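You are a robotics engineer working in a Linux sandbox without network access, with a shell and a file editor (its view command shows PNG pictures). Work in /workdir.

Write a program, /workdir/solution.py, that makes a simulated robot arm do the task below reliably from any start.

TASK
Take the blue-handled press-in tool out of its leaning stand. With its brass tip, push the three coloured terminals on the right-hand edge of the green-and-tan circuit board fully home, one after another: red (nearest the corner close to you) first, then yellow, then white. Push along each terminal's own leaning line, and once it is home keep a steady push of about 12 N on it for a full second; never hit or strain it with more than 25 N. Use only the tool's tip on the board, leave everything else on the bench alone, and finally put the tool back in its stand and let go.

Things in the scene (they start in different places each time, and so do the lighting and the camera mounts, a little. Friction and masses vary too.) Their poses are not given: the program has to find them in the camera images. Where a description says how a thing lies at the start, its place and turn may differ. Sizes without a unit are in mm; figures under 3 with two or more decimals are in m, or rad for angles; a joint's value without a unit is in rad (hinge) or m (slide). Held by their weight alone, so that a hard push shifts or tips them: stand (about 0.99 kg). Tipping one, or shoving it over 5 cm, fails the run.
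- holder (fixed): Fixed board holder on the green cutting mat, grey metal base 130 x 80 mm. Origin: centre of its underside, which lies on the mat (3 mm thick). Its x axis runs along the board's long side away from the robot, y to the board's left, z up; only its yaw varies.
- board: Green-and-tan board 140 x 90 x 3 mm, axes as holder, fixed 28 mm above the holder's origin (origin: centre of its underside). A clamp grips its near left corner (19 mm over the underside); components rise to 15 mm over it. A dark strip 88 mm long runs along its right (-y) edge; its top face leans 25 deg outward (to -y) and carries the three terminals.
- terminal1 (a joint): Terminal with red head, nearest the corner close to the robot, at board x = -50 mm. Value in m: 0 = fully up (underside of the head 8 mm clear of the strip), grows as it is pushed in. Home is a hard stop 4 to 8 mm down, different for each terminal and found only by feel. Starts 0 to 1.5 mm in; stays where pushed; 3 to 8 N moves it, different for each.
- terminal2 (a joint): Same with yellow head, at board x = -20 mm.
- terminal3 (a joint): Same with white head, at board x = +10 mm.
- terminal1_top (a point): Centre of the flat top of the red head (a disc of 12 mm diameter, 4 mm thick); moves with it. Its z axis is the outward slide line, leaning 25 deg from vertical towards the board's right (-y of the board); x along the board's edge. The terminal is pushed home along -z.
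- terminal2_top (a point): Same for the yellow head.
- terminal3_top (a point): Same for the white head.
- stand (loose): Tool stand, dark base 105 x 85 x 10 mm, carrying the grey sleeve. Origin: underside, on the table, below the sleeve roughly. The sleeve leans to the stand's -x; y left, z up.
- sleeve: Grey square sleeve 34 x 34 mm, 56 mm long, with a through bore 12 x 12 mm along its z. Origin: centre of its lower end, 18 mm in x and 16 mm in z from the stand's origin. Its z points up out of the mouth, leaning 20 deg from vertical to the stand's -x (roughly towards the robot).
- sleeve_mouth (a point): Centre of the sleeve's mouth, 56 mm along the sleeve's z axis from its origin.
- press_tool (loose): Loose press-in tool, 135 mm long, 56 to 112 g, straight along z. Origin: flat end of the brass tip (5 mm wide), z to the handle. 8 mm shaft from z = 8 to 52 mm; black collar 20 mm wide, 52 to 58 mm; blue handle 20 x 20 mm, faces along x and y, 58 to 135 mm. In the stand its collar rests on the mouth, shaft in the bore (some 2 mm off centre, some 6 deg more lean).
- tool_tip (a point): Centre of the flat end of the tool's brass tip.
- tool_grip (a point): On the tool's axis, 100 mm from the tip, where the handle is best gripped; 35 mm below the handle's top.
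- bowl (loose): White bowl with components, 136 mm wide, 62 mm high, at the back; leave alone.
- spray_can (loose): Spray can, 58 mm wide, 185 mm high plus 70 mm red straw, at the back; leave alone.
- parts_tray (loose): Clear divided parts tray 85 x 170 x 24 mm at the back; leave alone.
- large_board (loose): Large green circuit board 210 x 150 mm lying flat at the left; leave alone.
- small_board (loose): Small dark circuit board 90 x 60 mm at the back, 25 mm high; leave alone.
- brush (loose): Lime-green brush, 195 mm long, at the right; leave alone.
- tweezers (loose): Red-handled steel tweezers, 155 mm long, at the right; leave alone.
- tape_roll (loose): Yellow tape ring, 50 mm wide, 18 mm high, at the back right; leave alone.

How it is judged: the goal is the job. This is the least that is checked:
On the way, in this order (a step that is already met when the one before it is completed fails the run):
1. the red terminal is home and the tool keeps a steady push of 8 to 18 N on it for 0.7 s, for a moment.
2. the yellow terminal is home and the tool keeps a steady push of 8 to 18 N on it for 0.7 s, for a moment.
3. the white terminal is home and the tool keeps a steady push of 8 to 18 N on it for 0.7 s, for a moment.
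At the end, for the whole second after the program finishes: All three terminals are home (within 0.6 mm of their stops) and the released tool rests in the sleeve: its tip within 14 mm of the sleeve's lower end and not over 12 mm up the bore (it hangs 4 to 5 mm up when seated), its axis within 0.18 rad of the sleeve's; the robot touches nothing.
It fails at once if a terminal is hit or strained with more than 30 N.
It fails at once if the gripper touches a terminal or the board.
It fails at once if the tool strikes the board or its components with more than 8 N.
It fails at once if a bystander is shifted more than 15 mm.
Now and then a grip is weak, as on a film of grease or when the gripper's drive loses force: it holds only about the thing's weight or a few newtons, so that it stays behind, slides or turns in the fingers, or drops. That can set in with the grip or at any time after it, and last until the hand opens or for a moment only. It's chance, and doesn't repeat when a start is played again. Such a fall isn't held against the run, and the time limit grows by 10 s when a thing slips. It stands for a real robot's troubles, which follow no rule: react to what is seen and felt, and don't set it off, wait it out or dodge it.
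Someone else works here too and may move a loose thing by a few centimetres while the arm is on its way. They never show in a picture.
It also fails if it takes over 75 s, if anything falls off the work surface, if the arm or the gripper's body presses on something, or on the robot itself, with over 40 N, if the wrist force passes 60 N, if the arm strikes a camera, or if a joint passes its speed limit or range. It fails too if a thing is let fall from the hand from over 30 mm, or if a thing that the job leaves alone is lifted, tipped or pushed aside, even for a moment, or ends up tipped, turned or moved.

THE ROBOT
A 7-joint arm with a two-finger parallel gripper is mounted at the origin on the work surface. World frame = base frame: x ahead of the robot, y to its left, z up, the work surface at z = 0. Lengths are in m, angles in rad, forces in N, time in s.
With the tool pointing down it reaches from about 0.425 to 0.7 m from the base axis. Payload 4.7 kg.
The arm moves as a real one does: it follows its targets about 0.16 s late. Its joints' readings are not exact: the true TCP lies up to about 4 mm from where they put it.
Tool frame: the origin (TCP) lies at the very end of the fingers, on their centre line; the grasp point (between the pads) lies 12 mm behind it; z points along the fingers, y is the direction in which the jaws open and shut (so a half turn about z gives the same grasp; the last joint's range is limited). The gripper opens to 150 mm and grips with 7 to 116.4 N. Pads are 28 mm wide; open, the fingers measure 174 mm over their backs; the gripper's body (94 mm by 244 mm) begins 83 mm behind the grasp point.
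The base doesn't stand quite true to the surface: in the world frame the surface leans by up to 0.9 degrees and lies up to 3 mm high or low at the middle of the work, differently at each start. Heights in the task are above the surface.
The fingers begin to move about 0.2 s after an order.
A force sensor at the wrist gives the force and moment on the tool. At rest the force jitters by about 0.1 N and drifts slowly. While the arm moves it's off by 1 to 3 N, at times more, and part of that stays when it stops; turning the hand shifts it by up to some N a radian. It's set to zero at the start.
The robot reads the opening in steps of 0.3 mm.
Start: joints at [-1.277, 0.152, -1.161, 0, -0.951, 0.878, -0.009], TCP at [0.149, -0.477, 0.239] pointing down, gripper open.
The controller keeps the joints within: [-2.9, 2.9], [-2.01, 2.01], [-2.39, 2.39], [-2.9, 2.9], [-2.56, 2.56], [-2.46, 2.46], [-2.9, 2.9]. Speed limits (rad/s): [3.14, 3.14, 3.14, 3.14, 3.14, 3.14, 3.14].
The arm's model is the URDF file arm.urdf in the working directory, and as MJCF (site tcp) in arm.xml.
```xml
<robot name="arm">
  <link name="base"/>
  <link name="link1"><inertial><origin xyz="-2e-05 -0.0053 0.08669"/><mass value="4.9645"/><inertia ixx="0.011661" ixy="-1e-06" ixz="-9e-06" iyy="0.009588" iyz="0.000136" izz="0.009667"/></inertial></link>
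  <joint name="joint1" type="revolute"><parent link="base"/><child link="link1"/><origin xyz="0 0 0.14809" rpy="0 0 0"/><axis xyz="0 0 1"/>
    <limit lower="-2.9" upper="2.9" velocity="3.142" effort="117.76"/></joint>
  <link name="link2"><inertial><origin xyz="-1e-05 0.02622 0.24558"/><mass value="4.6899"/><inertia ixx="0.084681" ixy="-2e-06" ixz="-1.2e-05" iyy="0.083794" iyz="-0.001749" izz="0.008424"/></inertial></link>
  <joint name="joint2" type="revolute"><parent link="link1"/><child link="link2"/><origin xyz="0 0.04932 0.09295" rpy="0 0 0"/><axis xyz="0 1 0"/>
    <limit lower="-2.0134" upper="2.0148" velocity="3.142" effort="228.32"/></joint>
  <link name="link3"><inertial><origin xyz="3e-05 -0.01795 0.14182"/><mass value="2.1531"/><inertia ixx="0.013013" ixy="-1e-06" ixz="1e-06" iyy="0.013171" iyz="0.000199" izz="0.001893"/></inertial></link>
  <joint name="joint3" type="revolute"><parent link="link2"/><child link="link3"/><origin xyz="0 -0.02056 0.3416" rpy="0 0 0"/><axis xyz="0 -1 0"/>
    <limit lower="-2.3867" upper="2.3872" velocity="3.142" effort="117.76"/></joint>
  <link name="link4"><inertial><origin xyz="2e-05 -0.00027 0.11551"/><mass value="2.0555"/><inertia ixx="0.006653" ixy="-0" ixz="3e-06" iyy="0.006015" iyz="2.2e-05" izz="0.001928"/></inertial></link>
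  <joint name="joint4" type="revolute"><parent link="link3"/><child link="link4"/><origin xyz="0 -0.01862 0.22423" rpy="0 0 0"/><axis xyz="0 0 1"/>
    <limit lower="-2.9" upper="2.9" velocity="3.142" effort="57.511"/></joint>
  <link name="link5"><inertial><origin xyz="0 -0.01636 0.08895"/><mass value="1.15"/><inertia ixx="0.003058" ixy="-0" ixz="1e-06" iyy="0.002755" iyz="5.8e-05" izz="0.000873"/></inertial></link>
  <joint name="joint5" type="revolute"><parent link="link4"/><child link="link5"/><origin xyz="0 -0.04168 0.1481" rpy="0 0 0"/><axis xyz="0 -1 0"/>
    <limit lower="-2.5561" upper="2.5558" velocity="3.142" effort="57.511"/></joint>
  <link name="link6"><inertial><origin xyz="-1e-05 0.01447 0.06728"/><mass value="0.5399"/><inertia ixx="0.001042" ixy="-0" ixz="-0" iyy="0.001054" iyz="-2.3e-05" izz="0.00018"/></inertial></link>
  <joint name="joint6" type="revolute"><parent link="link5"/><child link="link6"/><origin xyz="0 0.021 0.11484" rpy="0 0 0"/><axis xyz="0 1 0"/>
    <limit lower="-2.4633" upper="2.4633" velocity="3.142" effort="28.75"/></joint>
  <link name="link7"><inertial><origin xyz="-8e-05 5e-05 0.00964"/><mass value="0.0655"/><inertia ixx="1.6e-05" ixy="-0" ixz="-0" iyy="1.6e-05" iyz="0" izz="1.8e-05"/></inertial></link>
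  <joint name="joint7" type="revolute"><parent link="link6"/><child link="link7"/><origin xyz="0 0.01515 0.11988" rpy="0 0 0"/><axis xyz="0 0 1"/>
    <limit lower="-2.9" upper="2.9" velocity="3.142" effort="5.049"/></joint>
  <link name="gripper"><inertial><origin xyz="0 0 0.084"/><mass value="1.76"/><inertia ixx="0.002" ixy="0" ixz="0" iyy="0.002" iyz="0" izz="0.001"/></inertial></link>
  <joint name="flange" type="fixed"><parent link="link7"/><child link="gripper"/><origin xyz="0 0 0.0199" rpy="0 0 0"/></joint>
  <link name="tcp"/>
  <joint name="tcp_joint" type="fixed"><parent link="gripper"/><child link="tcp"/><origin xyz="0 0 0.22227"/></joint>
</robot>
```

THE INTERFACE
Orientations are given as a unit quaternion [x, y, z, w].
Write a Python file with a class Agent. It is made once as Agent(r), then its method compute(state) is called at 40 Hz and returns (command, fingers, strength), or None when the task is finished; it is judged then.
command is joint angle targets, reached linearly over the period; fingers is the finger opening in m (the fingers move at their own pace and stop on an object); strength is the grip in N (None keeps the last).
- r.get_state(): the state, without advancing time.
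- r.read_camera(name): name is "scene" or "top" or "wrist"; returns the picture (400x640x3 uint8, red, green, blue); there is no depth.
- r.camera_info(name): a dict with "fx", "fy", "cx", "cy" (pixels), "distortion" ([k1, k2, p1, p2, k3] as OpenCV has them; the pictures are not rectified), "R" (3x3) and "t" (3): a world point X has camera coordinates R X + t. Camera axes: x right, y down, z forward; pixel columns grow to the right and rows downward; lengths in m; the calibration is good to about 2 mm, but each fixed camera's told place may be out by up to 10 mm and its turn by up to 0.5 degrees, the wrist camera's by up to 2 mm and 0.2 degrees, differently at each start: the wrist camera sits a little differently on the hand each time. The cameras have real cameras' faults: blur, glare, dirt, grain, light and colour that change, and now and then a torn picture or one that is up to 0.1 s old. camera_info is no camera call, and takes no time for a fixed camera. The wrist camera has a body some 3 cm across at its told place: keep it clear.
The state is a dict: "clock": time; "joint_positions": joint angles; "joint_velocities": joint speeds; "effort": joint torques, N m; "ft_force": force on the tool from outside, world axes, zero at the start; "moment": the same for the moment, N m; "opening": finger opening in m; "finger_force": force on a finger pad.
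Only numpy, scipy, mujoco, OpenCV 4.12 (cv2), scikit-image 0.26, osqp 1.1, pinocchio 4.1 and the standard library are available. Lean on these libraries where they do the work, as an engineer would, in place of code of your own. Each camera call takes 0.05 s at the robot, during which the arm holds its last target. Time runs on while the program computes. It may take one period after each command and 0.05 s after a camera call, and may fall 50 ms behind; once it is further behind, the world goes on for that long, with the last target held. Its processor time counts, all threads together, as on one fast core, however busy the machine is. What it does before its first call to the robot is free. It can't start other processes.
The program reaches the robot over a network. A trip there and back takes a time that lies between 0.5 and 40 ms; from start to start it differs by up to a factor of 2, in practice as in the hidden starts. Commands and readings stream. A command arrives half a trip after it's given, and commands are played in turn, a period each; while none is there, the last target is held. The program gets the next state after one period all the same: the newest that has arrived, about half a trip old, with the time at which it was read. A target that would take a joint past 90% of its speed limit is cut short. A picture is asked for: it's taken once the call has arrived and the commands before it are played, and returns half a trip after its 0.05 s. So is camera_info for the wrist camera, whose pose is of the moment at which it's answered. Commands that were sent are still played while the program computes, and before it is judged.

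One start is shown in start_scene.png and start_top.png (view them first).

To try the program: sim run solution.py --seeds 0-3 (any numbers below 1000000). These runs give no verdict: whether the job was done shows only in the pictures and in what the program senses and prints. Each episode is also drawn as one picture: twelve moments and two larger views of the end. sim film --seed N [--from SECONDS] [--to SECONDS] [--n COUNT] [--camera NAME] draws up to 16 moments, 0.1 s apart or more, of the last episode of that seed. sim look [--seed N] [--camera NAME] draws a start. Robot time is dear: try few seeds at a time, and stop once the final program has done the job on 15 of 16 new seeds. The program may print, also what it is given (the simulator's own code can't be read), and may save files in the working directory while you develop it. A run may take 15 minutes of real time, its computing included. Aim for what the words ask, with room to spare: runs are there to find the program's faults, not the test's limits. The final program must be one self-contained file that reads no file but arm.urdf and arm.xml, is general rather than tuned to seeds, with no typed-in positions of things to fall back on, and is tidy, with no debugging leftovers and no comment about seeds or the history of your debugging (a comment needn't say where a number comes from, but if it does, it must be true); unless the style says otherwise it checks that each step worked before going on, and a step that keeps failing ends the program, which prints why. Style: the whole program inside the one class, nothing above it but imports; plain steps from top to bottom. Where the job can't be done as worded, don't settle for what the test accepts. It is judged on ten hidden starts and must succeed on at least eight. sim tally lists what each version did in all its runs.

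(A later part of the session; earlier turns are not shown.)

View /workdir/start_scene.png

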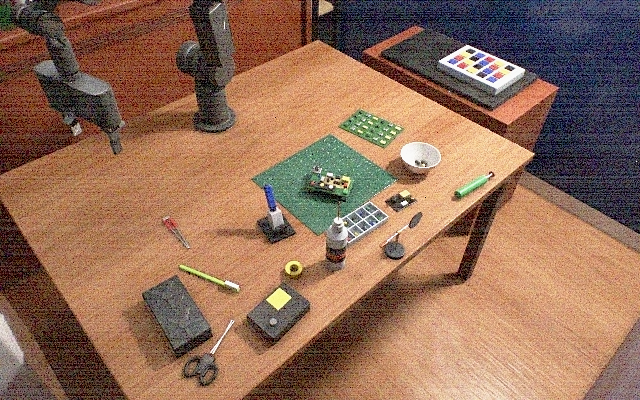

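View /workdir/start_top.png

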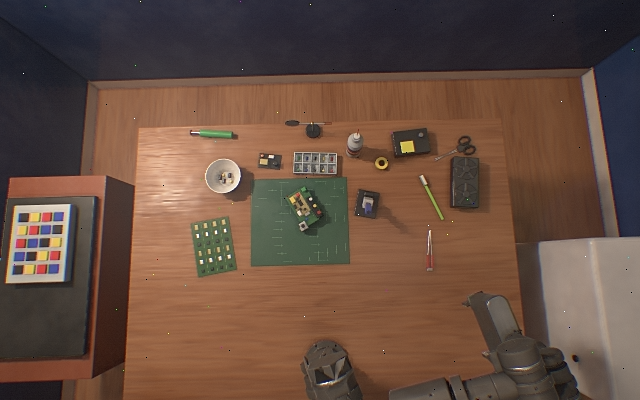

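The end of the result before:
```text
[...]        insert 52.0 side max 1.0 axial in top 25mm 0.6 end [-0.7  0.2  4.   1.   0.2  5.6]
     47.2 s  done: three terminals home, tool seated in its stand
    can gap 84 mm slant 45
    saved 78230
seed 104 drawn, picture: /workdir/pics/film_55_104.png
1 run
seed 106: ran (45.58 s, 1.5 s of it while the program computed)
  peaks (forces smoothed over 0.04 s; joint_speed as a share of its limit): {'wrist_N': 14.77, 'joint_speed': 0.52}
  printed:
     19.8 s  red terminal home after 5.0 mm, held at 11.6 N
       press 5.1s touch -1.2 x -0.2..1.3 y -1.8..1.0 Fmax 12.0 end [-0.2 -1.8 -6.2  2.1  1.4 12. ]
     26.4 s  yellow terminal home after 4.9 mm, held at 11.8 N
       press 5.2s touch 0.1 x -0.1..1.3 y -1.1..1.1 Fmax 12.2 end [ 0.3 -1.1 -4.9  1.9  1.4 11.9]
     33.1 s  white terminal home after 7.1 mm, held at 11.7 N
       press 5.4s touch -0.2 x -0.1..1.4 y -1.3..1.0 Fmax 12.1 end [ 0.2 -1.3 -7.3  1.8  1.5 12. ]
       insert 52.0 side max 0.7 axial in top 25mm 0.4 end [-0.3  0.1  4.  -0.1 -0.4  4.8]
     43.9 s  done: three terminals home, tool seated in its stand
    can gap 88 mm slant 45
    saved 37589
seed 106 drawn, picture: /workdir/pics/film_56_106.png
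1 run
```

```bash
cd /workdir && cat > dev/j1.py <<'EOF'
import pickle,sys,numpy as np,cv2
ims=[]
for ID in sys.argv[1:]:
    L,_=pickle.load(open(f'dev/run_{ID}.pkl','rb')); row=[]
    for k in range(3):
        S=[l for l in L if l[2]=='press%d'%k][-330:]
        im=np.full((260,520,3),255,np.uint8)
        if S:
            t=np.array([l[0]['clock'] for l in S]);t-=t[0]
            q=np.array([l[0]['joint_positions'][0] for l in S]);c=np.array([l[1][0] for l in S]);F=np.array([l[0]['ft_force'] for l in S]);F=np.linalg.norm(F-F[:5].mean(0),axis=1)
            e=np.array([l[0]['effort'][0] for l in S])
            b=c.min()
            for y in range(0,260,30): cv2.line(im,(0,y),(520,y),(225,)*3)
            for v,col in(((q-b)*6000,(255,0,0)),((c-b)*6000,(0,0,255)),(F*6,(0,140,0)),(e*6,(0,0,0))):
                cv2.polylines(im,[np.c_[t*90,210-v].astype(np.int32)],False,col,1,cv2.LINE_AA)
        cv2.putText(im,f'{ID} {k}',(400,250),0,.5,0); row.append(im)
    ims.append(np.hstack(row))
cv2.imwrite('z.png',np.vstack(ims))
EOF
python dev/j1.py 78230 37589 18808 41175; python - <<'EOF'
import pickle,numpy as np
np.set_printoptions(precision=2,suppress=True,linewidth=200)
L,_=pickle.load(open('/workdir/dev/run_78230.pkl','rb'))
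S=[l for l in L if l[2]=='press1']
b=min(l[1][0] for l in S)
for l in S[45:135:1]: print('%.2f cmd %.2f q %.2f v %.4f eff %.2f'%(l[0]['clock'],(l[1][0]-b)*1e3,(l[0]['joint_positions'][0]-b)*1e3,l[0]['joint_velocities'][0],l[0]['effort'][0]),np.array(l[0]['ft_force'])-S[0][0]['ft_force'])
EOF
```

View /workdir/z.png

```text
22.39 cmd 14.70 q 13.82 v 0.0052 eff 3.66 [-0.37  0.45  0.05]
22.42 cmd 14.82 q 13.96 v 0.0055 eff 3.76 [-0.37  0.41  0.11]
22.44 cmd 14.93 q 14.07 v 0.0049 eff 3.70 [-0.47  0.37 -0.02]
22.47 cmd 15.05 q 14.20 v 0.0042 eff 3.74 [-0.37  0.47 -0.04]
22.49 cmd 15.16 q 14.32 v 0.0054 eff 3.70 [-0.16  0.38  0.01]
22.52 cmd 15.28 q 14.44 v 0.0037 eff 3.75 [-0.22  0.11  0.02]
22.54 cmd 15.39 q 14.55 v 0.0054 eff 3.72 [-0.27  0.34 -0.18]
22.57 cmd 15.51 q 14.67 v 0.0059 eff 3.75 [-0.37  0.19  0.  ]
22.59 cmd 15.62 q 14.76 v 0.0052 eff 3.75 [-0.45  0.26 -0.27]
22.62 cmd 15.74 q 14.91 v 0.0042 eff 3.71 [-0.33  0.06 -0.24]
22.64 cmd 15.85 q 15.04 v 0.0045 eff 3.76 [-0.33  0.16 -0.  ]
22.67 cmd 15.97 q 15.14 v 0.0019 eff 3.77 [-0.22  0.16 -0.11]
22.69 cmd 16.08 q 15.26 v 0.0043 eff 3.76 [-0.17  0.02  0.09]
22.72 cmd 16.20 q 15.36 v 0.0038 eff 3.70 [-0.27  0.3   0.15]
22.74 cmd 16.31 q 15.46 v 0.0018 eff 3.77 [-0.34  0.05  0.9 ]
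22.77 cmd 16.42 q 15.56 v 0.0007 eff 3.90 [-0.28 -0.29  0.61]
22.79 cmd 16.41 q 15.64 v 0.0067 eff 3.88 [-0.47 -0.11  1.45]
22.82 cmd 16.91 q 15.75 v 0.0054 eff 3.93 [-0.31 -0.33  1.87]
22.84 cmd 17.42 q 15.81 v 0.0033 eff 3.94 [-0.48 -0.33  1.94]
22.87 cmd 17.92 q 15.94 v 0.0041 eff 4.00 [-0.17 -0.25  2.35]
22.89 cmd 18.42 q 16.06 v 0.0053 eff 4.13 [-0.1  -0.4   2.12]
22.92 cmd 18.92 q 16.18 v 0.0072 eff 4.24 [-0.41 -0.96  2.14]
22.94 cmd 19.42 q 16.29 v 0.0026 eff 4.27 [-0.61 -0.95  2.38]
22.97 cmd 15.57 q 16.36 v 0.0006 eff 4.29 [-0.61 -1.1   2.52]
22.99 cmd 15.72 q 16.33 v -0.0026 eff 4.24 [-0.54 -0.99  2.25]
23.02 cmd 15.87 q 16.25 v -0.0052 eff 4.12 [-0.36 -0.71  2.06]
23.04 cmd 16.03 q 16.15 v -0.0025 eff 3.50 [-0.43 -0.52  2.25]
23.07 cmd 16.18 q 16.10 v -0.0005 eff 2.77 [-0.54 -0.59  1.92]
23.09 cmd 16.33 q 16.07 v 0.0001 eff 2.54 [-0.45 -0.37  2.07]
23.12 cmd 16.49 q 16.12 v -0.0005 eff 2.62 [ 0.05 -0.61  3.09]
23.14 cmd 16.64 q 16.06 v -0.0002 eff 2.77 [ 0.13 -0.95  3.66]
23.17 cmd 16.78 q 15.98 v 0.0011 eff 3.02 [-0.24 -0.9   4.57]
23.19 cmd 16.91 q 15.94 v -0.0056 eff 3.19 [-0.28 -0.89  5.  ]
23.22 cmd 17.03 q 15.82 v -0.0050 eff 3.53 [-0.51 -1.02  5.49]
23.24 cmd 17.14 q 15.63 v -0.0073 eff 3.74 [-0.24 -1.01  5.79]
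23.27 cmd 17.25 q 15.42 v -0.0126 eff 3.97 [-0.47 -0.96  6.22]
23.29 cmd 17.36 q 15.10 v -0.0127 eff 4.22 [-0.49 -0.87  6.26]
23.32 cmd 17.48 q 14.74 v -0.0138 eff 4.44 [-0.03 -1.1   6.1 ]
23.34 cmd 17.63 q 14.26 v -0.0187 eff 4.61 [-0.4  -0.95  6.05]
23.37 cmd 17.81 q 13.83 v -0.0187 eff 4.88 [-0.07 -1.07  5.95]
23.39 cmd 18.03 q 13.38 v -0.0164 eff 5.07 [ 0.01 -0.75  5.66]
23.42 cmd 18.28 q 12.95 v -0.0179 eff 5.35 [-0.01 -0.6   5.48]
23.44 cmd 18.56 q 12.54 v -0.0148 eff 4.26 [ 0.25 -0.58  5.79]
23.47 cmd 18.86 q 12.12 v -0.0151 eff 4.29 [ 0.27 -0.56  5.85]
23.49 cmd 19.19 q 11.76 v -0.0164 eff 4.27 [ 0.48 -0.79  5.75]
23.52 cmd 19.54 q 11.36 v -0.0150 eff 4.25 [ 0.37 -0.73  5.97]
23.54 cmd 19.92 q 11.00 v -0.0153 eff 4.22 [ 0.41 -0.48  5.81]
23.57 cmd 20.33 q 10.57 v -0.0149 eff 4.29 [ 0.27 -0.64  6.2 ]
23.59 cmd 20.76 q 10.15 v -0.0162 eff 4.26 [ 0.28 -0.47  6.04]
23.62 cmd 21.22 q 9.76 v -0.0185 eff 4.21 [ 0.18 -0.49  6.04]
23.64 cmd 21.71 q 9.29 v -0.0177 eff 4.30 [ 0.58 -1.02  6.01]
23.67 cmd 22.25 q 8.89 v -0.0133 eff 4.25 [ 0.69 -1.22  5.44]
23.69 cmd 22.82 q 8.73 v 0.0054 eff 6.15 [ 0.87 -1.8   5.85]
23.72 cmd 23.38 q 9.06 v 0.0191 eff 5.53 [ 0.73 -2.07  6.32]
23.74 cmd 23.92 q 9.59 v 0.0202 eff 4.66 [ 0.78 -2.01  6.78]
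23.77 cmd 24.45 q 9.99 v 0.0112 eff 4.96 [ 0.73 -2.33  6.85]
23.79 cmd 24.99 q 10.25 v 0.0129 eff 5.55 [ 0.91 -2.22  6.67]
23.82 cmd 25.53 q 10.62 v 0.0176 eff 5.66 [ 0.57 -2.79  6.09]
23.84 cmd 26.05 q 11.09 v 0.0149 eff 5.57 [ 0.73 -3.2   5.88]
23.87 cmd 26.56 q 11.50 v 0.0144 eff 5.81 [ 0.83 -3.26  6.  ]
23.89 cmd 27.07 q 11.87 v 0.0152 eff 6.09 [ 0.89 -3.78  5.99]
23.92 cmd 27.57 q 12.24 v 0.0153 eff 6.24 [ 1.14 -3.7   5.96]
23.94 cmd 28.06 q 12.65 v 0.0158 eff 6.36 [ 1.14 -4.14  5.77]
23.97 cmd 28.54 q 13.07 v 0.0189 eff 6.54 [ 1.22 -4.52  5.66]
23.99 cmd 29.01 q 13.46 v 0.0173 eff 6.77 [ 1.19 -4.45  5.31]
24.02 cmd 29.47 q 13.92 v 0.0196 eff 6.67 [ 1.25 -4.5   5.09]
24.04 cmd 29.91 q 14.39 v 0.0189 eff 6.52 [ 1.28 -4.45  5.31]
24.07 cmd 30.32 q 14.90 v 0.0192 eff 6.49 [ 1.07 -4.29  5.27]
24.09 cmd 30.72 q 15.37 v 0.0202 eff 6.42 [ 1.06 -4.59  5.16]
24.12 cmd 31.08 q 15.81 v 0.0158 eff 6.55 [ 1.16 -4.69  5.26]
24.14 cmd 31.44 q 16.24 v 0.0179 eff 6.57 [ 1.08 -4.6   5.27]
24.17 cmd 31.77 q 16.68 v 0.0172 eff 6.62 [ 0.86 -4.54  5.36]
24.19 cmd 32.09 q 17.11 v 0.0203 eff 6.52 [ 1.21 -4.48  5.06]
24.22 cmd 32.38 q 17.53 v 0.0166 eff 6.57 [ 1.23 -4.53  5.19]
24.24 cmd 32.66 q 17.91 v 0.0156 eff 6.53 [ 1.04 -4.46  5.14]
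24.27 cmd 32.92 q 18.31 v 0.0161 eff 6.57 [ 0.94 -4.62  5.16]
24.29 cmd 33.15 q 18.66 v 0.0155 eff 6.58 [ 0.75 -4.55  6.11]
24.32 cmd 33.38 q 18.96 v 0.0097 eff 6.72 [ 0.97 -5.    6.01]
24.34 cmd 33.61 q 19.24 v 0.0110 eff 6.99 [ 0.91 -5.08  6.23]
24.37 cmd 33.83 q 19.52 v 0.0138 eff 6.87 [ 1.01 -4.92  6.72]
24.39 cmd 34.05 q 19.85 v 0.0108 eff 6.70 [ 0.89 -4.77  7.01]
24.42 cmd 34.28 q 20.10 v 0.0127 eff 6.73 [ 0.75 -4.64  7.21]
24.44 cmd 34.50 q 20.39 v 0.0086 eff 6.74 [ 0.83 -4.56  7.23]
24.47 cmd 34.73 q 20.66 v 0.0071 eff 6.70 [ 0.7  -4.64  7.53]
24.49 cmd 34.95 q 20.88 v 0.0094 eff 6.76 [ 0.6  -4.55  7.89]
24.52 cmd 35.17 q 21.13 v 0.0097 eff 6.64 [ 0.74 -4.46  7.95]
24.54 cmd 35.39 q 21.40 v 0.0098 eff 6.66 [ 0.8  -4.32  8.22]
24.57 cmd 35.62 q 21.66 v 0.0122 eff 6.67 [ 0.61 -4.41  8.26]
24.59 cmd 35.84 q 21.88 v 0.0111 eff 6.61 [ 0.29 -4.54  8.3 ]
24.62 cmd 36.06 q 22.09 v 0.0110 eff 6.66 [ 0.39 -4.49  8.54]
```

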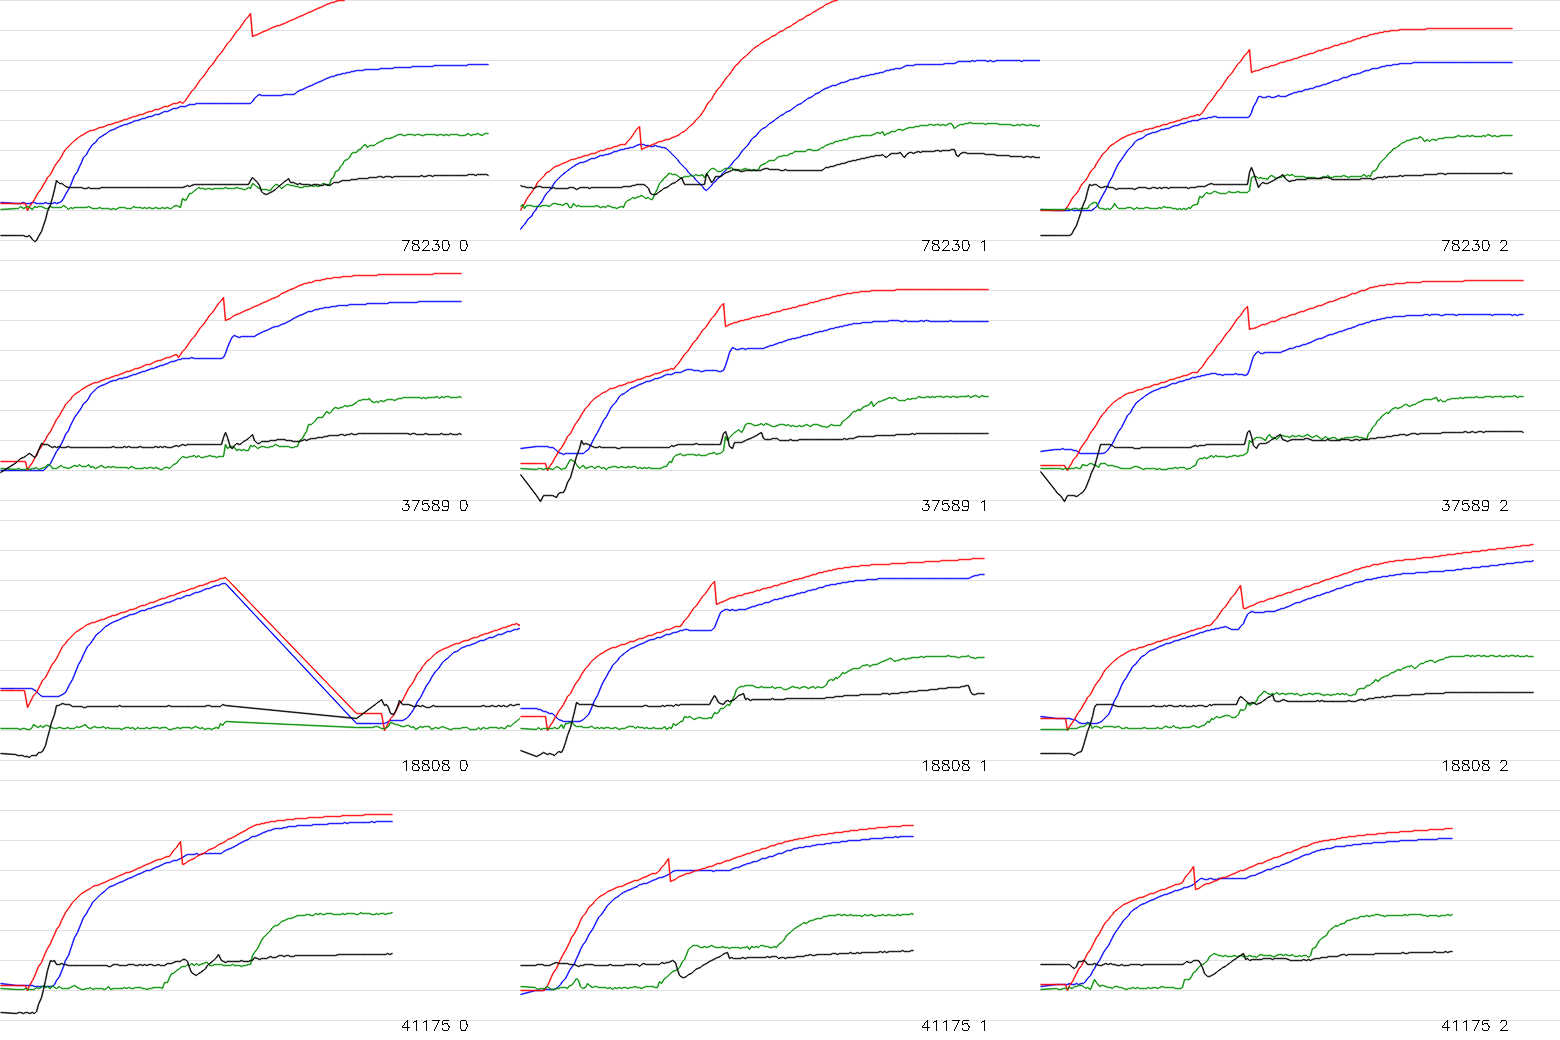

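```bash
cd /workdir && cat > dev/e24.py <<'EOF'
from ed import *
between("        # Take up the play in","\n        # Push until the force",'''        # Take up the play in the base joint, or the push would skid the tip off the sloping head.
        # The play is gone once the joint follows its target faster than it coasts after the approach.
        height, play, angles = touch - 0.0007, 0.0, [self.state["joint_positions"][0]] * 4
        while play < 0.022 and angles[-1] - angles[-4] < 0.0008:
            play += 0.02 * self.PERIOD
            yield from self.aim(line, (0, aside, height), play)
            angles.append(self.state["joint_positions"][0])
        play -= 0.0045
''')
save()
EOF
PYTHONPATH=dev python dev/e24.py; cat solution.py dev/hook.py > dev/p4.py; echo SNAP=False >> dev/p4.py; sim run dev/p4.py --seeds 103-104
```

```text
seed 103: ran (43.89 s, 1.25 s of it while the program computed)
  peaks (forces smoothed over 0.04 s; joint_speed as a share of its limit): {'wrist_N': 11.8, 'joint_speed': 0.49}
  printed:
     19.3 s  red terminal home after 5.7 mm, held at 11.7 N
       press 4.5s touch -0.2 x -1.2..0.2 y 0.4..1.1 Fmax 12.2 end [-1.1  0.4 -5.9  2.5  0.3 12.2]
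     25.2 s  yellow terminal home after 3.7 mm, held at 11.8 N
       press 4.6s touch -0.4 x -0.1..0.8 y -0.2..1.1 Fmax 12.1 end [ 0.3 -0.2 -4.1  2.   2.  12. ]
     31.3 s  white terminal home after 7.1 mm, held at 11.9 N
       press 4.8s touch -0.2 x -0.1..1.0 y 0.1..1.1 Fmax 12.2 end [ 0.6  0.2 -7.3  2.   1.3 11.9]
       insert 52.0 side max 0.8 axial in top 25mm 0.8 end [-0.6  0.2  4.   0.2  0.3  6.4]
     42.3 s  done: three terminals home, tool seated in its stand
    can gap 95 mm slant 45
    saved 24927
seed 104: ran (49.29 s, 1.45 s of it while the program computed)
  peaks (forces smoothed over 0.04 s; joint_speed as a share of its limit): {'wrist_N': 15.08, 'joint_speed': 0.51}
  printed:
      7.8 s  no firm grip; leaving the tool in the sleeve to take it again
     24.4 s  red terminal home after 5.2 mm, held at 11.7 N
       press 5.4s touch -1.4 x -1.1..0.6 y -0.7..0.7 Fmax 12.1 end [-1.1 -0.6 -6.6  2.4  1.6 12.1]
     30.6 s  yellow terminal home after 3.9 mm, held at 11.9 N
       press 4.8s touch 0.0 x 0.0..1.6 y -0.9..0.9 Fmax 12.3 end [ 1.  -0.8 -3.9  3.4  1.9 12.1]
     37.1 s  white terminal home after 7.2 mm, held at 11.9 N
       press 5.2s touch -0.1 x -0.0..1.8 y -1.0..0.9 Fmax 12.2 end [ 1.2 -0.9 -7.3  3.3  1.7 12.2]
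       insert 52.0 side max 1.9 axial in top 25mm 0.8 end [-0.7  0.1  4.   0.7 -0.2  4.8]
     47.7 s  done: three terminals home, tool seated in its stand
    can gap 83 mm slant 45
    saved 78230
seed 103 drawn, picture: /workdir/pics/film_58_103.png
seed 104 drawn, picture: /workdir/pics/film_58_104.png
2 run
```

```bash
cd /workdir && cat > dev/e25.py <<'EOF'
from ed import *
rep('''                yield from self.move(gripped, lifted / 0.025, stop_at=4)
''','''                if self.holding():
                    yield from self.move(gripped, lifted / 0.025, stop_at=4)
''')
save()
EOF
PYTHONPATH=dev python dev/e25.py; grep -n -i "dbg\|seed\|debug\|pickle\|open(" solution.py; awk 'length>120' solution.py; md5sum solution.py; sim run solution.py --seeds 200-203
```

```text
e67c21765cde7a33a42cf2cc80e42b48  solution.py
seed 200: ran (43.9 s, 1.27 s of it while the program computed)
  peaks (forces smoothed over 0.04 s; joint_speed as a share of its limit): {'wrist_N': 14.69, 'joint_speed': 0.52}
  printed:
     19.5 s  red terminal home after 6.3 mm, held at 11.7 N
     25.6 s  yellow terminal home after 3.8 mm, held at 11.7 N
     31.9 s  white terminal home after 6.7 mm, held at 11.8 N
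     42.3 s  done: three terminals home, tool seated in its stand
seed 201: ran (45.87 s, 1.17 s of it while the program computed)
  peaks (forces smoothed over 0.04 s; joint_speed as a share of its limit): {'wrist_N': 14.5, 'joint_speed': 0.51}
  printed:
     20.2 s  red terminal home after 6.1 mm, held at 11.7 N
     26.9 s  yellow terminal home after 5.1 mm, held at 11.6 N
     33.7 s  white terminal home after 6.4 mm, held at 11.6 N
     44.3 s  done: three terminals home, tool seated in its stand
seed 202: ran (45.74 s, 1.12 s of it while the program computed)
  peaks (forces smoothed over 0.04 s; joint_speed as a share of its limit): {'wrist_N': 14.27, 'joint_speed': 0.45}
  printed:
     19.5 s  red terminal home after 5.5 mm, held at 11.8 N
     26.6 s  yellow terminal home after 4.6 mm, held at 11.8 N
     33.4 s  white terminal home after 6.7 mm, held at 11.7 N
     44.2 s  done: three terminals home, tool seated in its stand
seed 203: ran (43.93 s, 1.25 s of it while the program computed)
  peaks (forces smoothed over 0.04 s; joint_speed as a share of its limit): {'wrist_N': 15.09, 'joint_speed': 0.52}
  printed:
     19.7 s  red terminal home after 5.3 mm, held at 11.8 N
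     25.7 s  yellow terminal home after 3.8 mm, held at 11.7 N
     32.2 s  white terminal home after 7.3 mm, held at 11.8 N
     42.4 s  done: three terminals home, tool seated in its stand
seed 200 drawn, picture: /workdir/pics/film_62_200.png
seed 201 drawn, picture: /workdir/pics/film_62_201.png
seed 202 drawn, picture: /workdir/pics/film_62_202.png
seed 203 drawn, picture: /workdir/pics/film_62_203.png
4 run
```

```bash
cd /workdir && sim run solution.py --seeds 204-207; cat > dev/ends.py <<'EOF'
import sys,glob,os,cv2,numpy as np
ims=[]
for s in sys.argv[1:]:
    f=max(glob.glob(f'pics/film_*_{s}.png'),key=os.path.getmtime); im=cv2.resize(cv2.imread(f)[675:],None,fx=.72,fy=.72,interpolation=cv2.INTER_AREA)
    cv2.putText(im,s,(5,40),0,.8,(0,0,255),2); ims.append(im)
cv2.imwrite('z.png',np.vstack([np.hstack(ims[i:i+2]) for i in range(0,len(ims),2)]))
EOF
python dev/ends.py 200 201 202 203 204 205 206 207
```

View /workdir/z.png

```text
seed 204: ran (44.62 s, 1.08 s of it while the program computed)
  peaks (forces smoothed over 0.04 s; joint_speed as a share of its limit): {'wrist_N': 14.56, 'joint_speed': 0.53}
  printed:
     19.2 s  red terminal home after 6.2 mm, held at 11.5 N
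     25.7 s  yellow terminal home after 4.8 mm, held at 11.7 N
     32.3 s  white terminal home after 7.2 mm, held at 11.7 N
     43.1 s  done: three terminals home, tool seated in its stand
seed 205: ran (43.13 s, 0.98 s of it while the program computed)
  peaks (forces smoothed over 0.04 s; joint_speed as a share of its limit): {'wrist_N': 14.79, 'joint_speed': 0.5}
  printed:
     18.7 s  red terminal home after 5.7 mm, held at 12.1 N
     24.6 s  yellow terminal home after 3.9 mm, held at 12.0 N
     31.1 s  white terminal home after 6.2 mm, held at 11.8 N
     41.6 s  done: three terminals home, tool seated in its stand
seed 206: ran (47.62 s, 1.15 s of it while the program computed)
  peaks (forces smoothed over 0.04 s; joint_speed as a share of its limit): {'wrist_N': 14.39, 'joint_speed': 0.46}
  printed:
     22.9 s  red terminal home after 5.0 mm, held at 11.8 N
     29.0 s  yellow terminal home after 5.0 mm, held at 11.8 N
     35.1 s  white terminal home after 6.3 mm, held at 11.7 N
     46.1 s  done: three terminals home, tool seated in its stand
seed 207: ran (48.39 s, 1.11 s of it while the program computed)
  peaks (forces smoothed over 0.04 s; joint_speed as a share of its limit): {'wrist_N': 14.98, 'joint_speed': 0.53}
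  printed:
     22.5 s  red terminal home after 5.5 mm, held at 11.7 N
     28.9 s  yellow terminal home after 4.4 mm, held at 11.7 N
     36.5 s  white terminal home after 7.5 mm, held at 11.8 N
     46.9 s  done: three terminals home, tool seated in its stand
seed 204 drawn, picture: /workdir/pics/film_66_204.png
seed 205 drawn, picture: /workdir/pics/film_66_205.png
seed 206 drawn, picture: /workdir/pics/film_66_206.png
seed 207 drawn, picture: /workdir/pics/film_66_207.png
4 run
```

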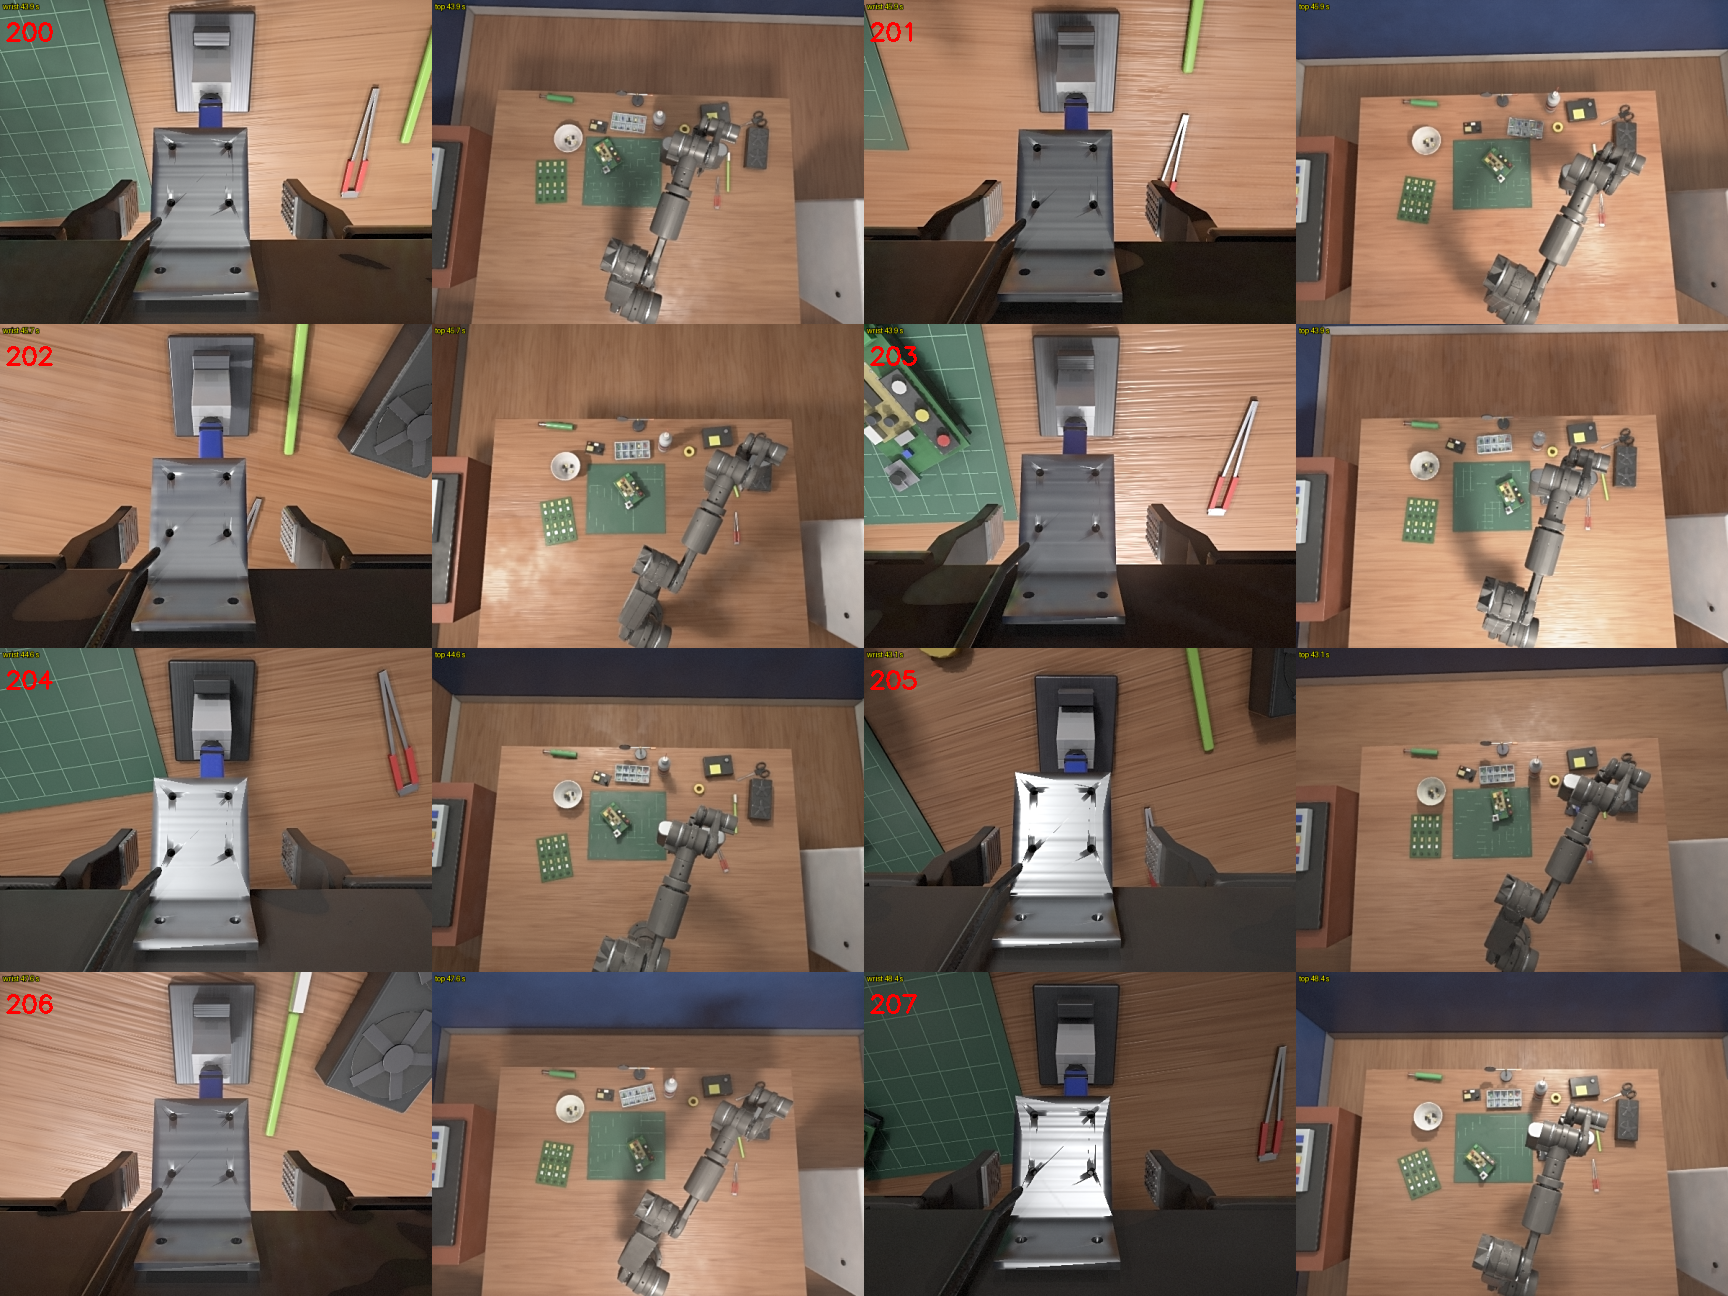

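```bash
cd /workdir && sim run solution.py --seeds 208-211
```

```text
seed 208: ran (46.83 s, 1.12 s of it while the program computed)
  peaks (forces smoothed over 0.04 s; joint_speed as a share of its limit): {'wrist_N': 14.36, 'joint_speed': 0.52}
  printed:
     20.6 s  red terminal home after 6.3 mm, held at 11.8 N
     27.4 s  yellow terminal home after 4.8 mm, held at 11.7 N
     34.3 s  white terminal home after 6.2 mm, held at 11.7 N
     45.3 s  done: three terminals home, tool seated in its stand
seed 209: ran (43.49 s, 1.17 s of it while the program computed)
  peaks (forces smoothed over 0.04 s; joint_speed as a share of its limit): {'wrist_N': 14.43, 'joint_speed': 0.39}
  printed:
     19.2 s  red terminal home after 6.3 mm, held at 11.8 N
     25.8 s  yellow terminal home after 4.6 mm, held at 11.6 N
     32.1 s  white terminal home after 6.1 mm, held at 11.6 N
     42.0 s  done: three terminals home, tool seated in its stand
seed 210: ran (45.85 s, 1.12 s of it while the program computed)
  peaks (forces smoothed over 0.04 s; joint_speed as a share of its limit): {'wrist_N': 14.22, 'joint_speed': 0.55}
  printed:
     20.1 s  red terminal home after 5.0 mm, held at 11.3 N
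     26.9 s  yellow terminal home after 3.9 mm, held at 11.3 N
     33.8 s  white terminal home after 6.6 mm, held at 11.3 N
     44.3 s  done: three terminals home, tool seated in its stand
seed 211: ran (44.26 s, 1.1 s of it while the program computed)
  peaks (forces smoothed over 0.04 s; joint_speed as a share of its limit): {'wrist_N': 14.73, 'joint_speed': 0.46}
  printed:
     19.2 s  red terminal home after 5.6 mm, held at 11.9 N
     25.3 s  yellow terminal home after 4.1 mm, held at 11.7 N
     32.0 s  white terminal home after 6.9 mm, held at 11.7 N
     42.7 s  done: three terminals home, tool seated in its stand
seed 208 drawn, picture: /workdir/pics/film_70_208.png
seed 209 drawn, picture: /workdir/pics/film_70_209.png
seed 210 drawn, picture: /workdir/pics/film_70_210.png
seed 211 drawn, picture: /workdir/pics/film_70_211.png
4 run
```

```bash
cd /workdir && sim run solution.py --seeds 212-215; python dev/ends.py 208 209 210 211 212 213 214 215; sim tally | tail -9; md5sum solution.py
```

View /workdir/z.png

```text
seed 212: ran (44.12 s, 1.31 s of it while the program computed)
  peaks (forces smoothed over 0.04 s; joint_speed as a share of its limit): {'wrist_N': 14.22, 'joint_speed': 0.48}
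  printed:
     19.2 s  red terminal home after 5.4 mm, held at 11.5 N
     25.4 s  yellow terminal home after 4.3 mm, held at 11.6 N
     31.7 s  white terminal home after 7.3 mm, held at 11.6 N
     42.5 s  done: three terminals home, tool seated in its stand
seed 213: ran (44.24 s, 1.32 s of it while the program computed)
  peaks (forces smoothed over 0.04 s; joint_speed as a share of its limit): {'wrist_N': 14.82, 'joint_speed': 0.53}
  printed:
     19.8 s  red terminal home after 5.9 mm, held at 11.7 N
     25.6 s  yellow terminal home after 4.6 mm, held at 11.8 N
     32.2 s  white terminal home after 7.1 mm, held at 11.8 N
     42.6 s  done: three terminals home, tool seated in its stand
seed 214: ran (47.95 s, 1.13 s of it while the program computed)
  peaks (forces smoothed over 0.04 s; joint_speed as a share of its limit): {'wrist_N': 11.79, 'joint_speed': 0.58}
  printed:
     23.1 s  red terminal home after 5.0 mm, held at 11.6 N
     29.0 s  yellow terminal home after 4.2 mm, held at 11.5 N
     35.2 s  white terminal home after 6.8 mm, held at 11.7 N
     46.5 s  done: three terminals home, tool seated in its stand
seed 215: ran (45.76 s, 1.2 s of it while the program computed)
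  peaks (forces smoothed over 0.04 s; joint_speed as a share of its limit): {'wrist_N': 15.21, 'joint_speed': 0.52}
  printed:
     20.3 s  red terminal home after 6.0 mm, held at 11.5 N
     27.1 s  yellow terminal home after 4.2 mm, held at 11.7 N
     33.7 s  white terminal home after 6.1 mm, held at 11.7 N
     44.2 s  done: three terminals home, tool seated in its stand
seed 212 drawn, picture: /workdir/pics/film_74_212.png
seed 213 drawn, picture: /workdir/pics/film_74_213.png
seed 214 drawn, picture: /workdir/pics/film_74_214.png
seed 215 drawn, picture: /workdir/pics/film_74_215.png
4 run
version 12, dev/p7.py: 12 runs, on seeds 18-29; peak wrist force 5 N, highest fall 0 mm, largest shift of a thing to be left alone 0 mm
version 13, dev/p5.py: 3 runs, on seeds 17-19; peak wrist force 15 N, highest fall 21 mm, largest shift of a thing to be left alone 0 mm
version 14, dev/p6.py: 1 runs, on seeds 20; peak wrist force 15 N, highest fall 0 mm, largest shift of a thing to be left alone 0 mm
version 15, dev/p5.py: 2 runs, on seeds 30-31; peak wrist force 14 N, highest fall 5 mm, largest shift of a thing to be left alone 0 mm
version 16, solution.py: 4 runs, on seeds 100-103; peak wrist force 15 N, highest fall 0 mm, largest shift of a thing to be left alone 0 mm
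version 17, solution.py: 4 runs, on seeds 104-107; peak wrist force 17 N, highest fall 0 mm, largest shift of a thing to be left alone 0 mm
version 18, dev/p4.py: 2 runs, on seeds 104,106; peak wrist force 17 N, highest fall 0 mm, largest shift of a thing to be left alone 0 mm
version 19, dev/p4.py: 2 runs, on seeds 103-104; peak wrist force 15 N, highest fall 0 mm, largest shift of a thing to be left alone 0 mm
version 20, solution.py as it stands: 16 runs, on seeds 200-215; peak wrist force 15 N, highest fall 0 mm, largest shift of a thing to be left alone 0 mm
e67c21765cde7a33a42cf2cc80e42b48  solution.py
```

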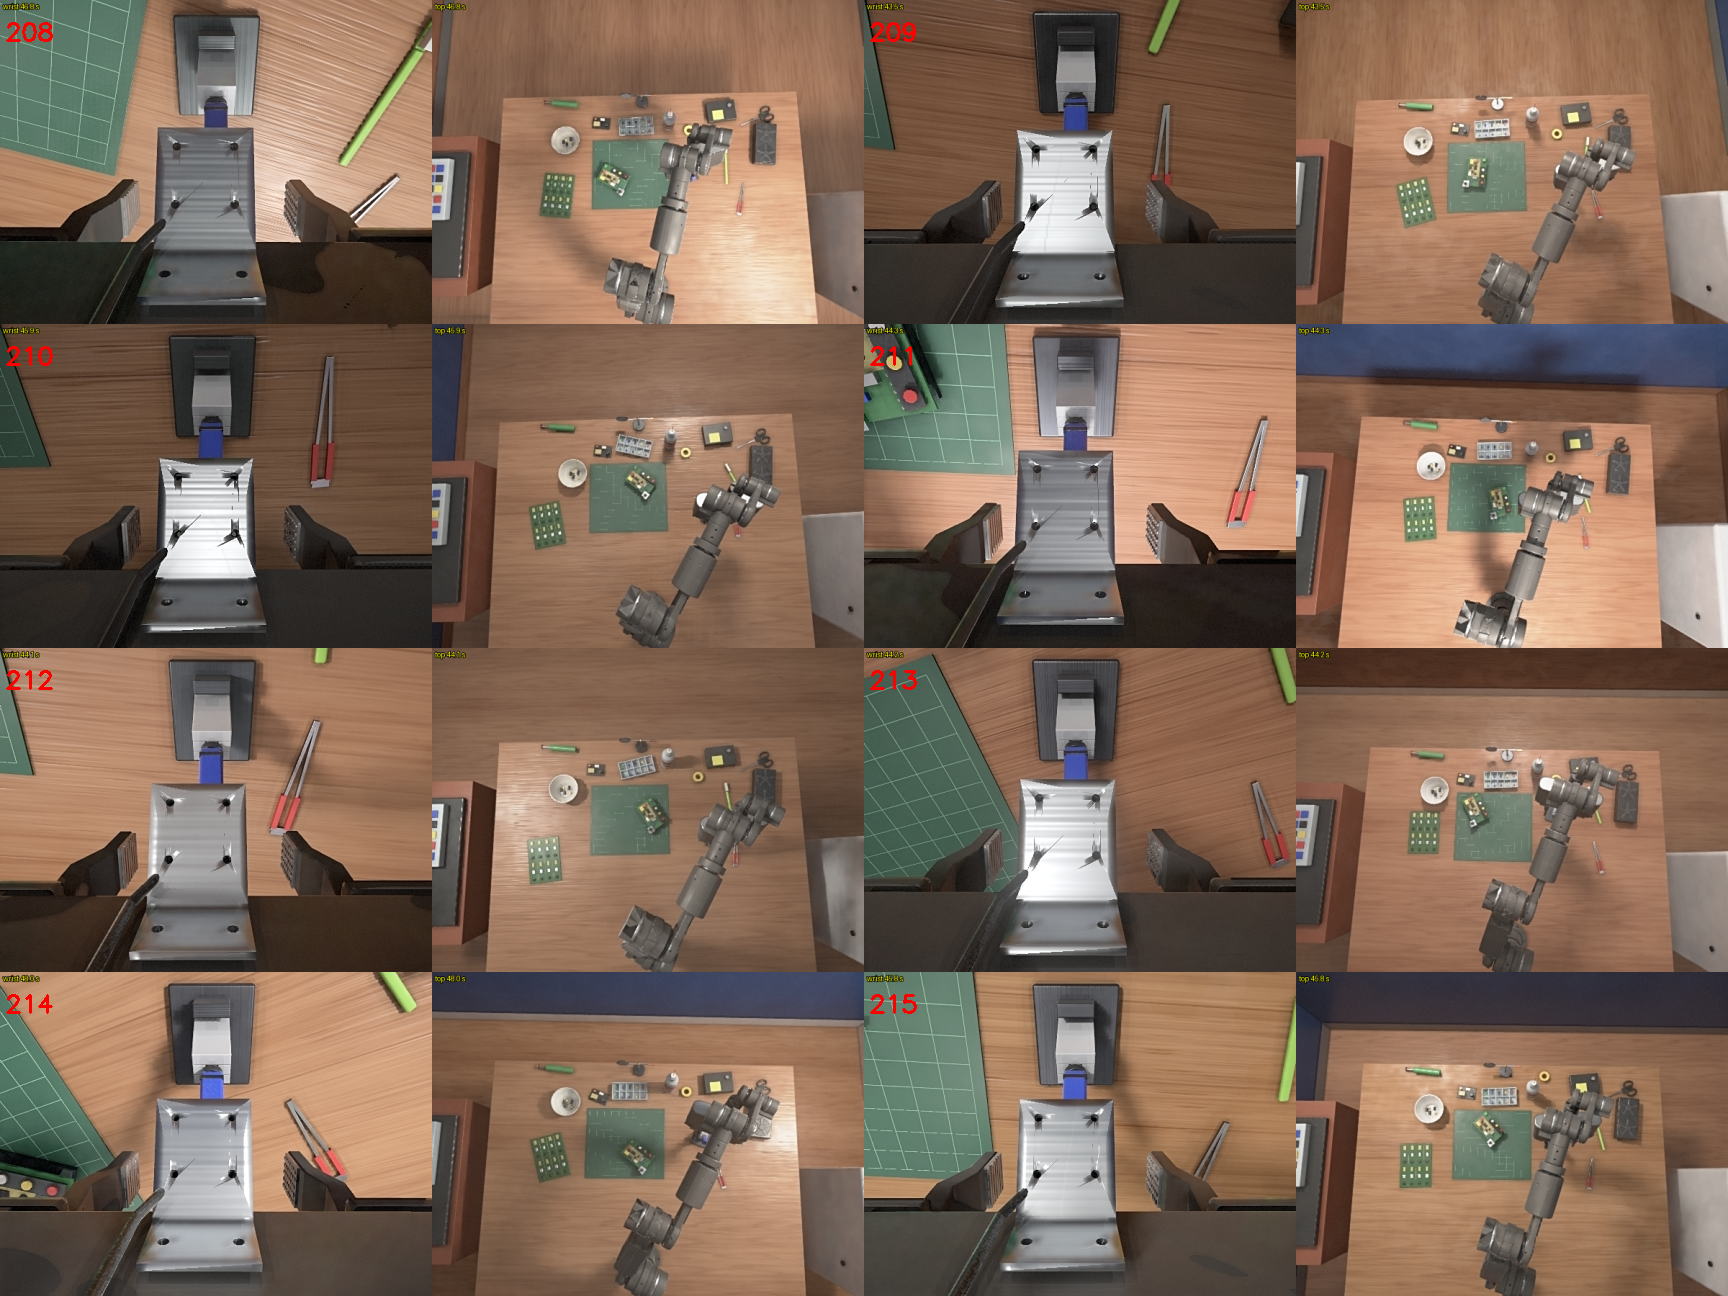

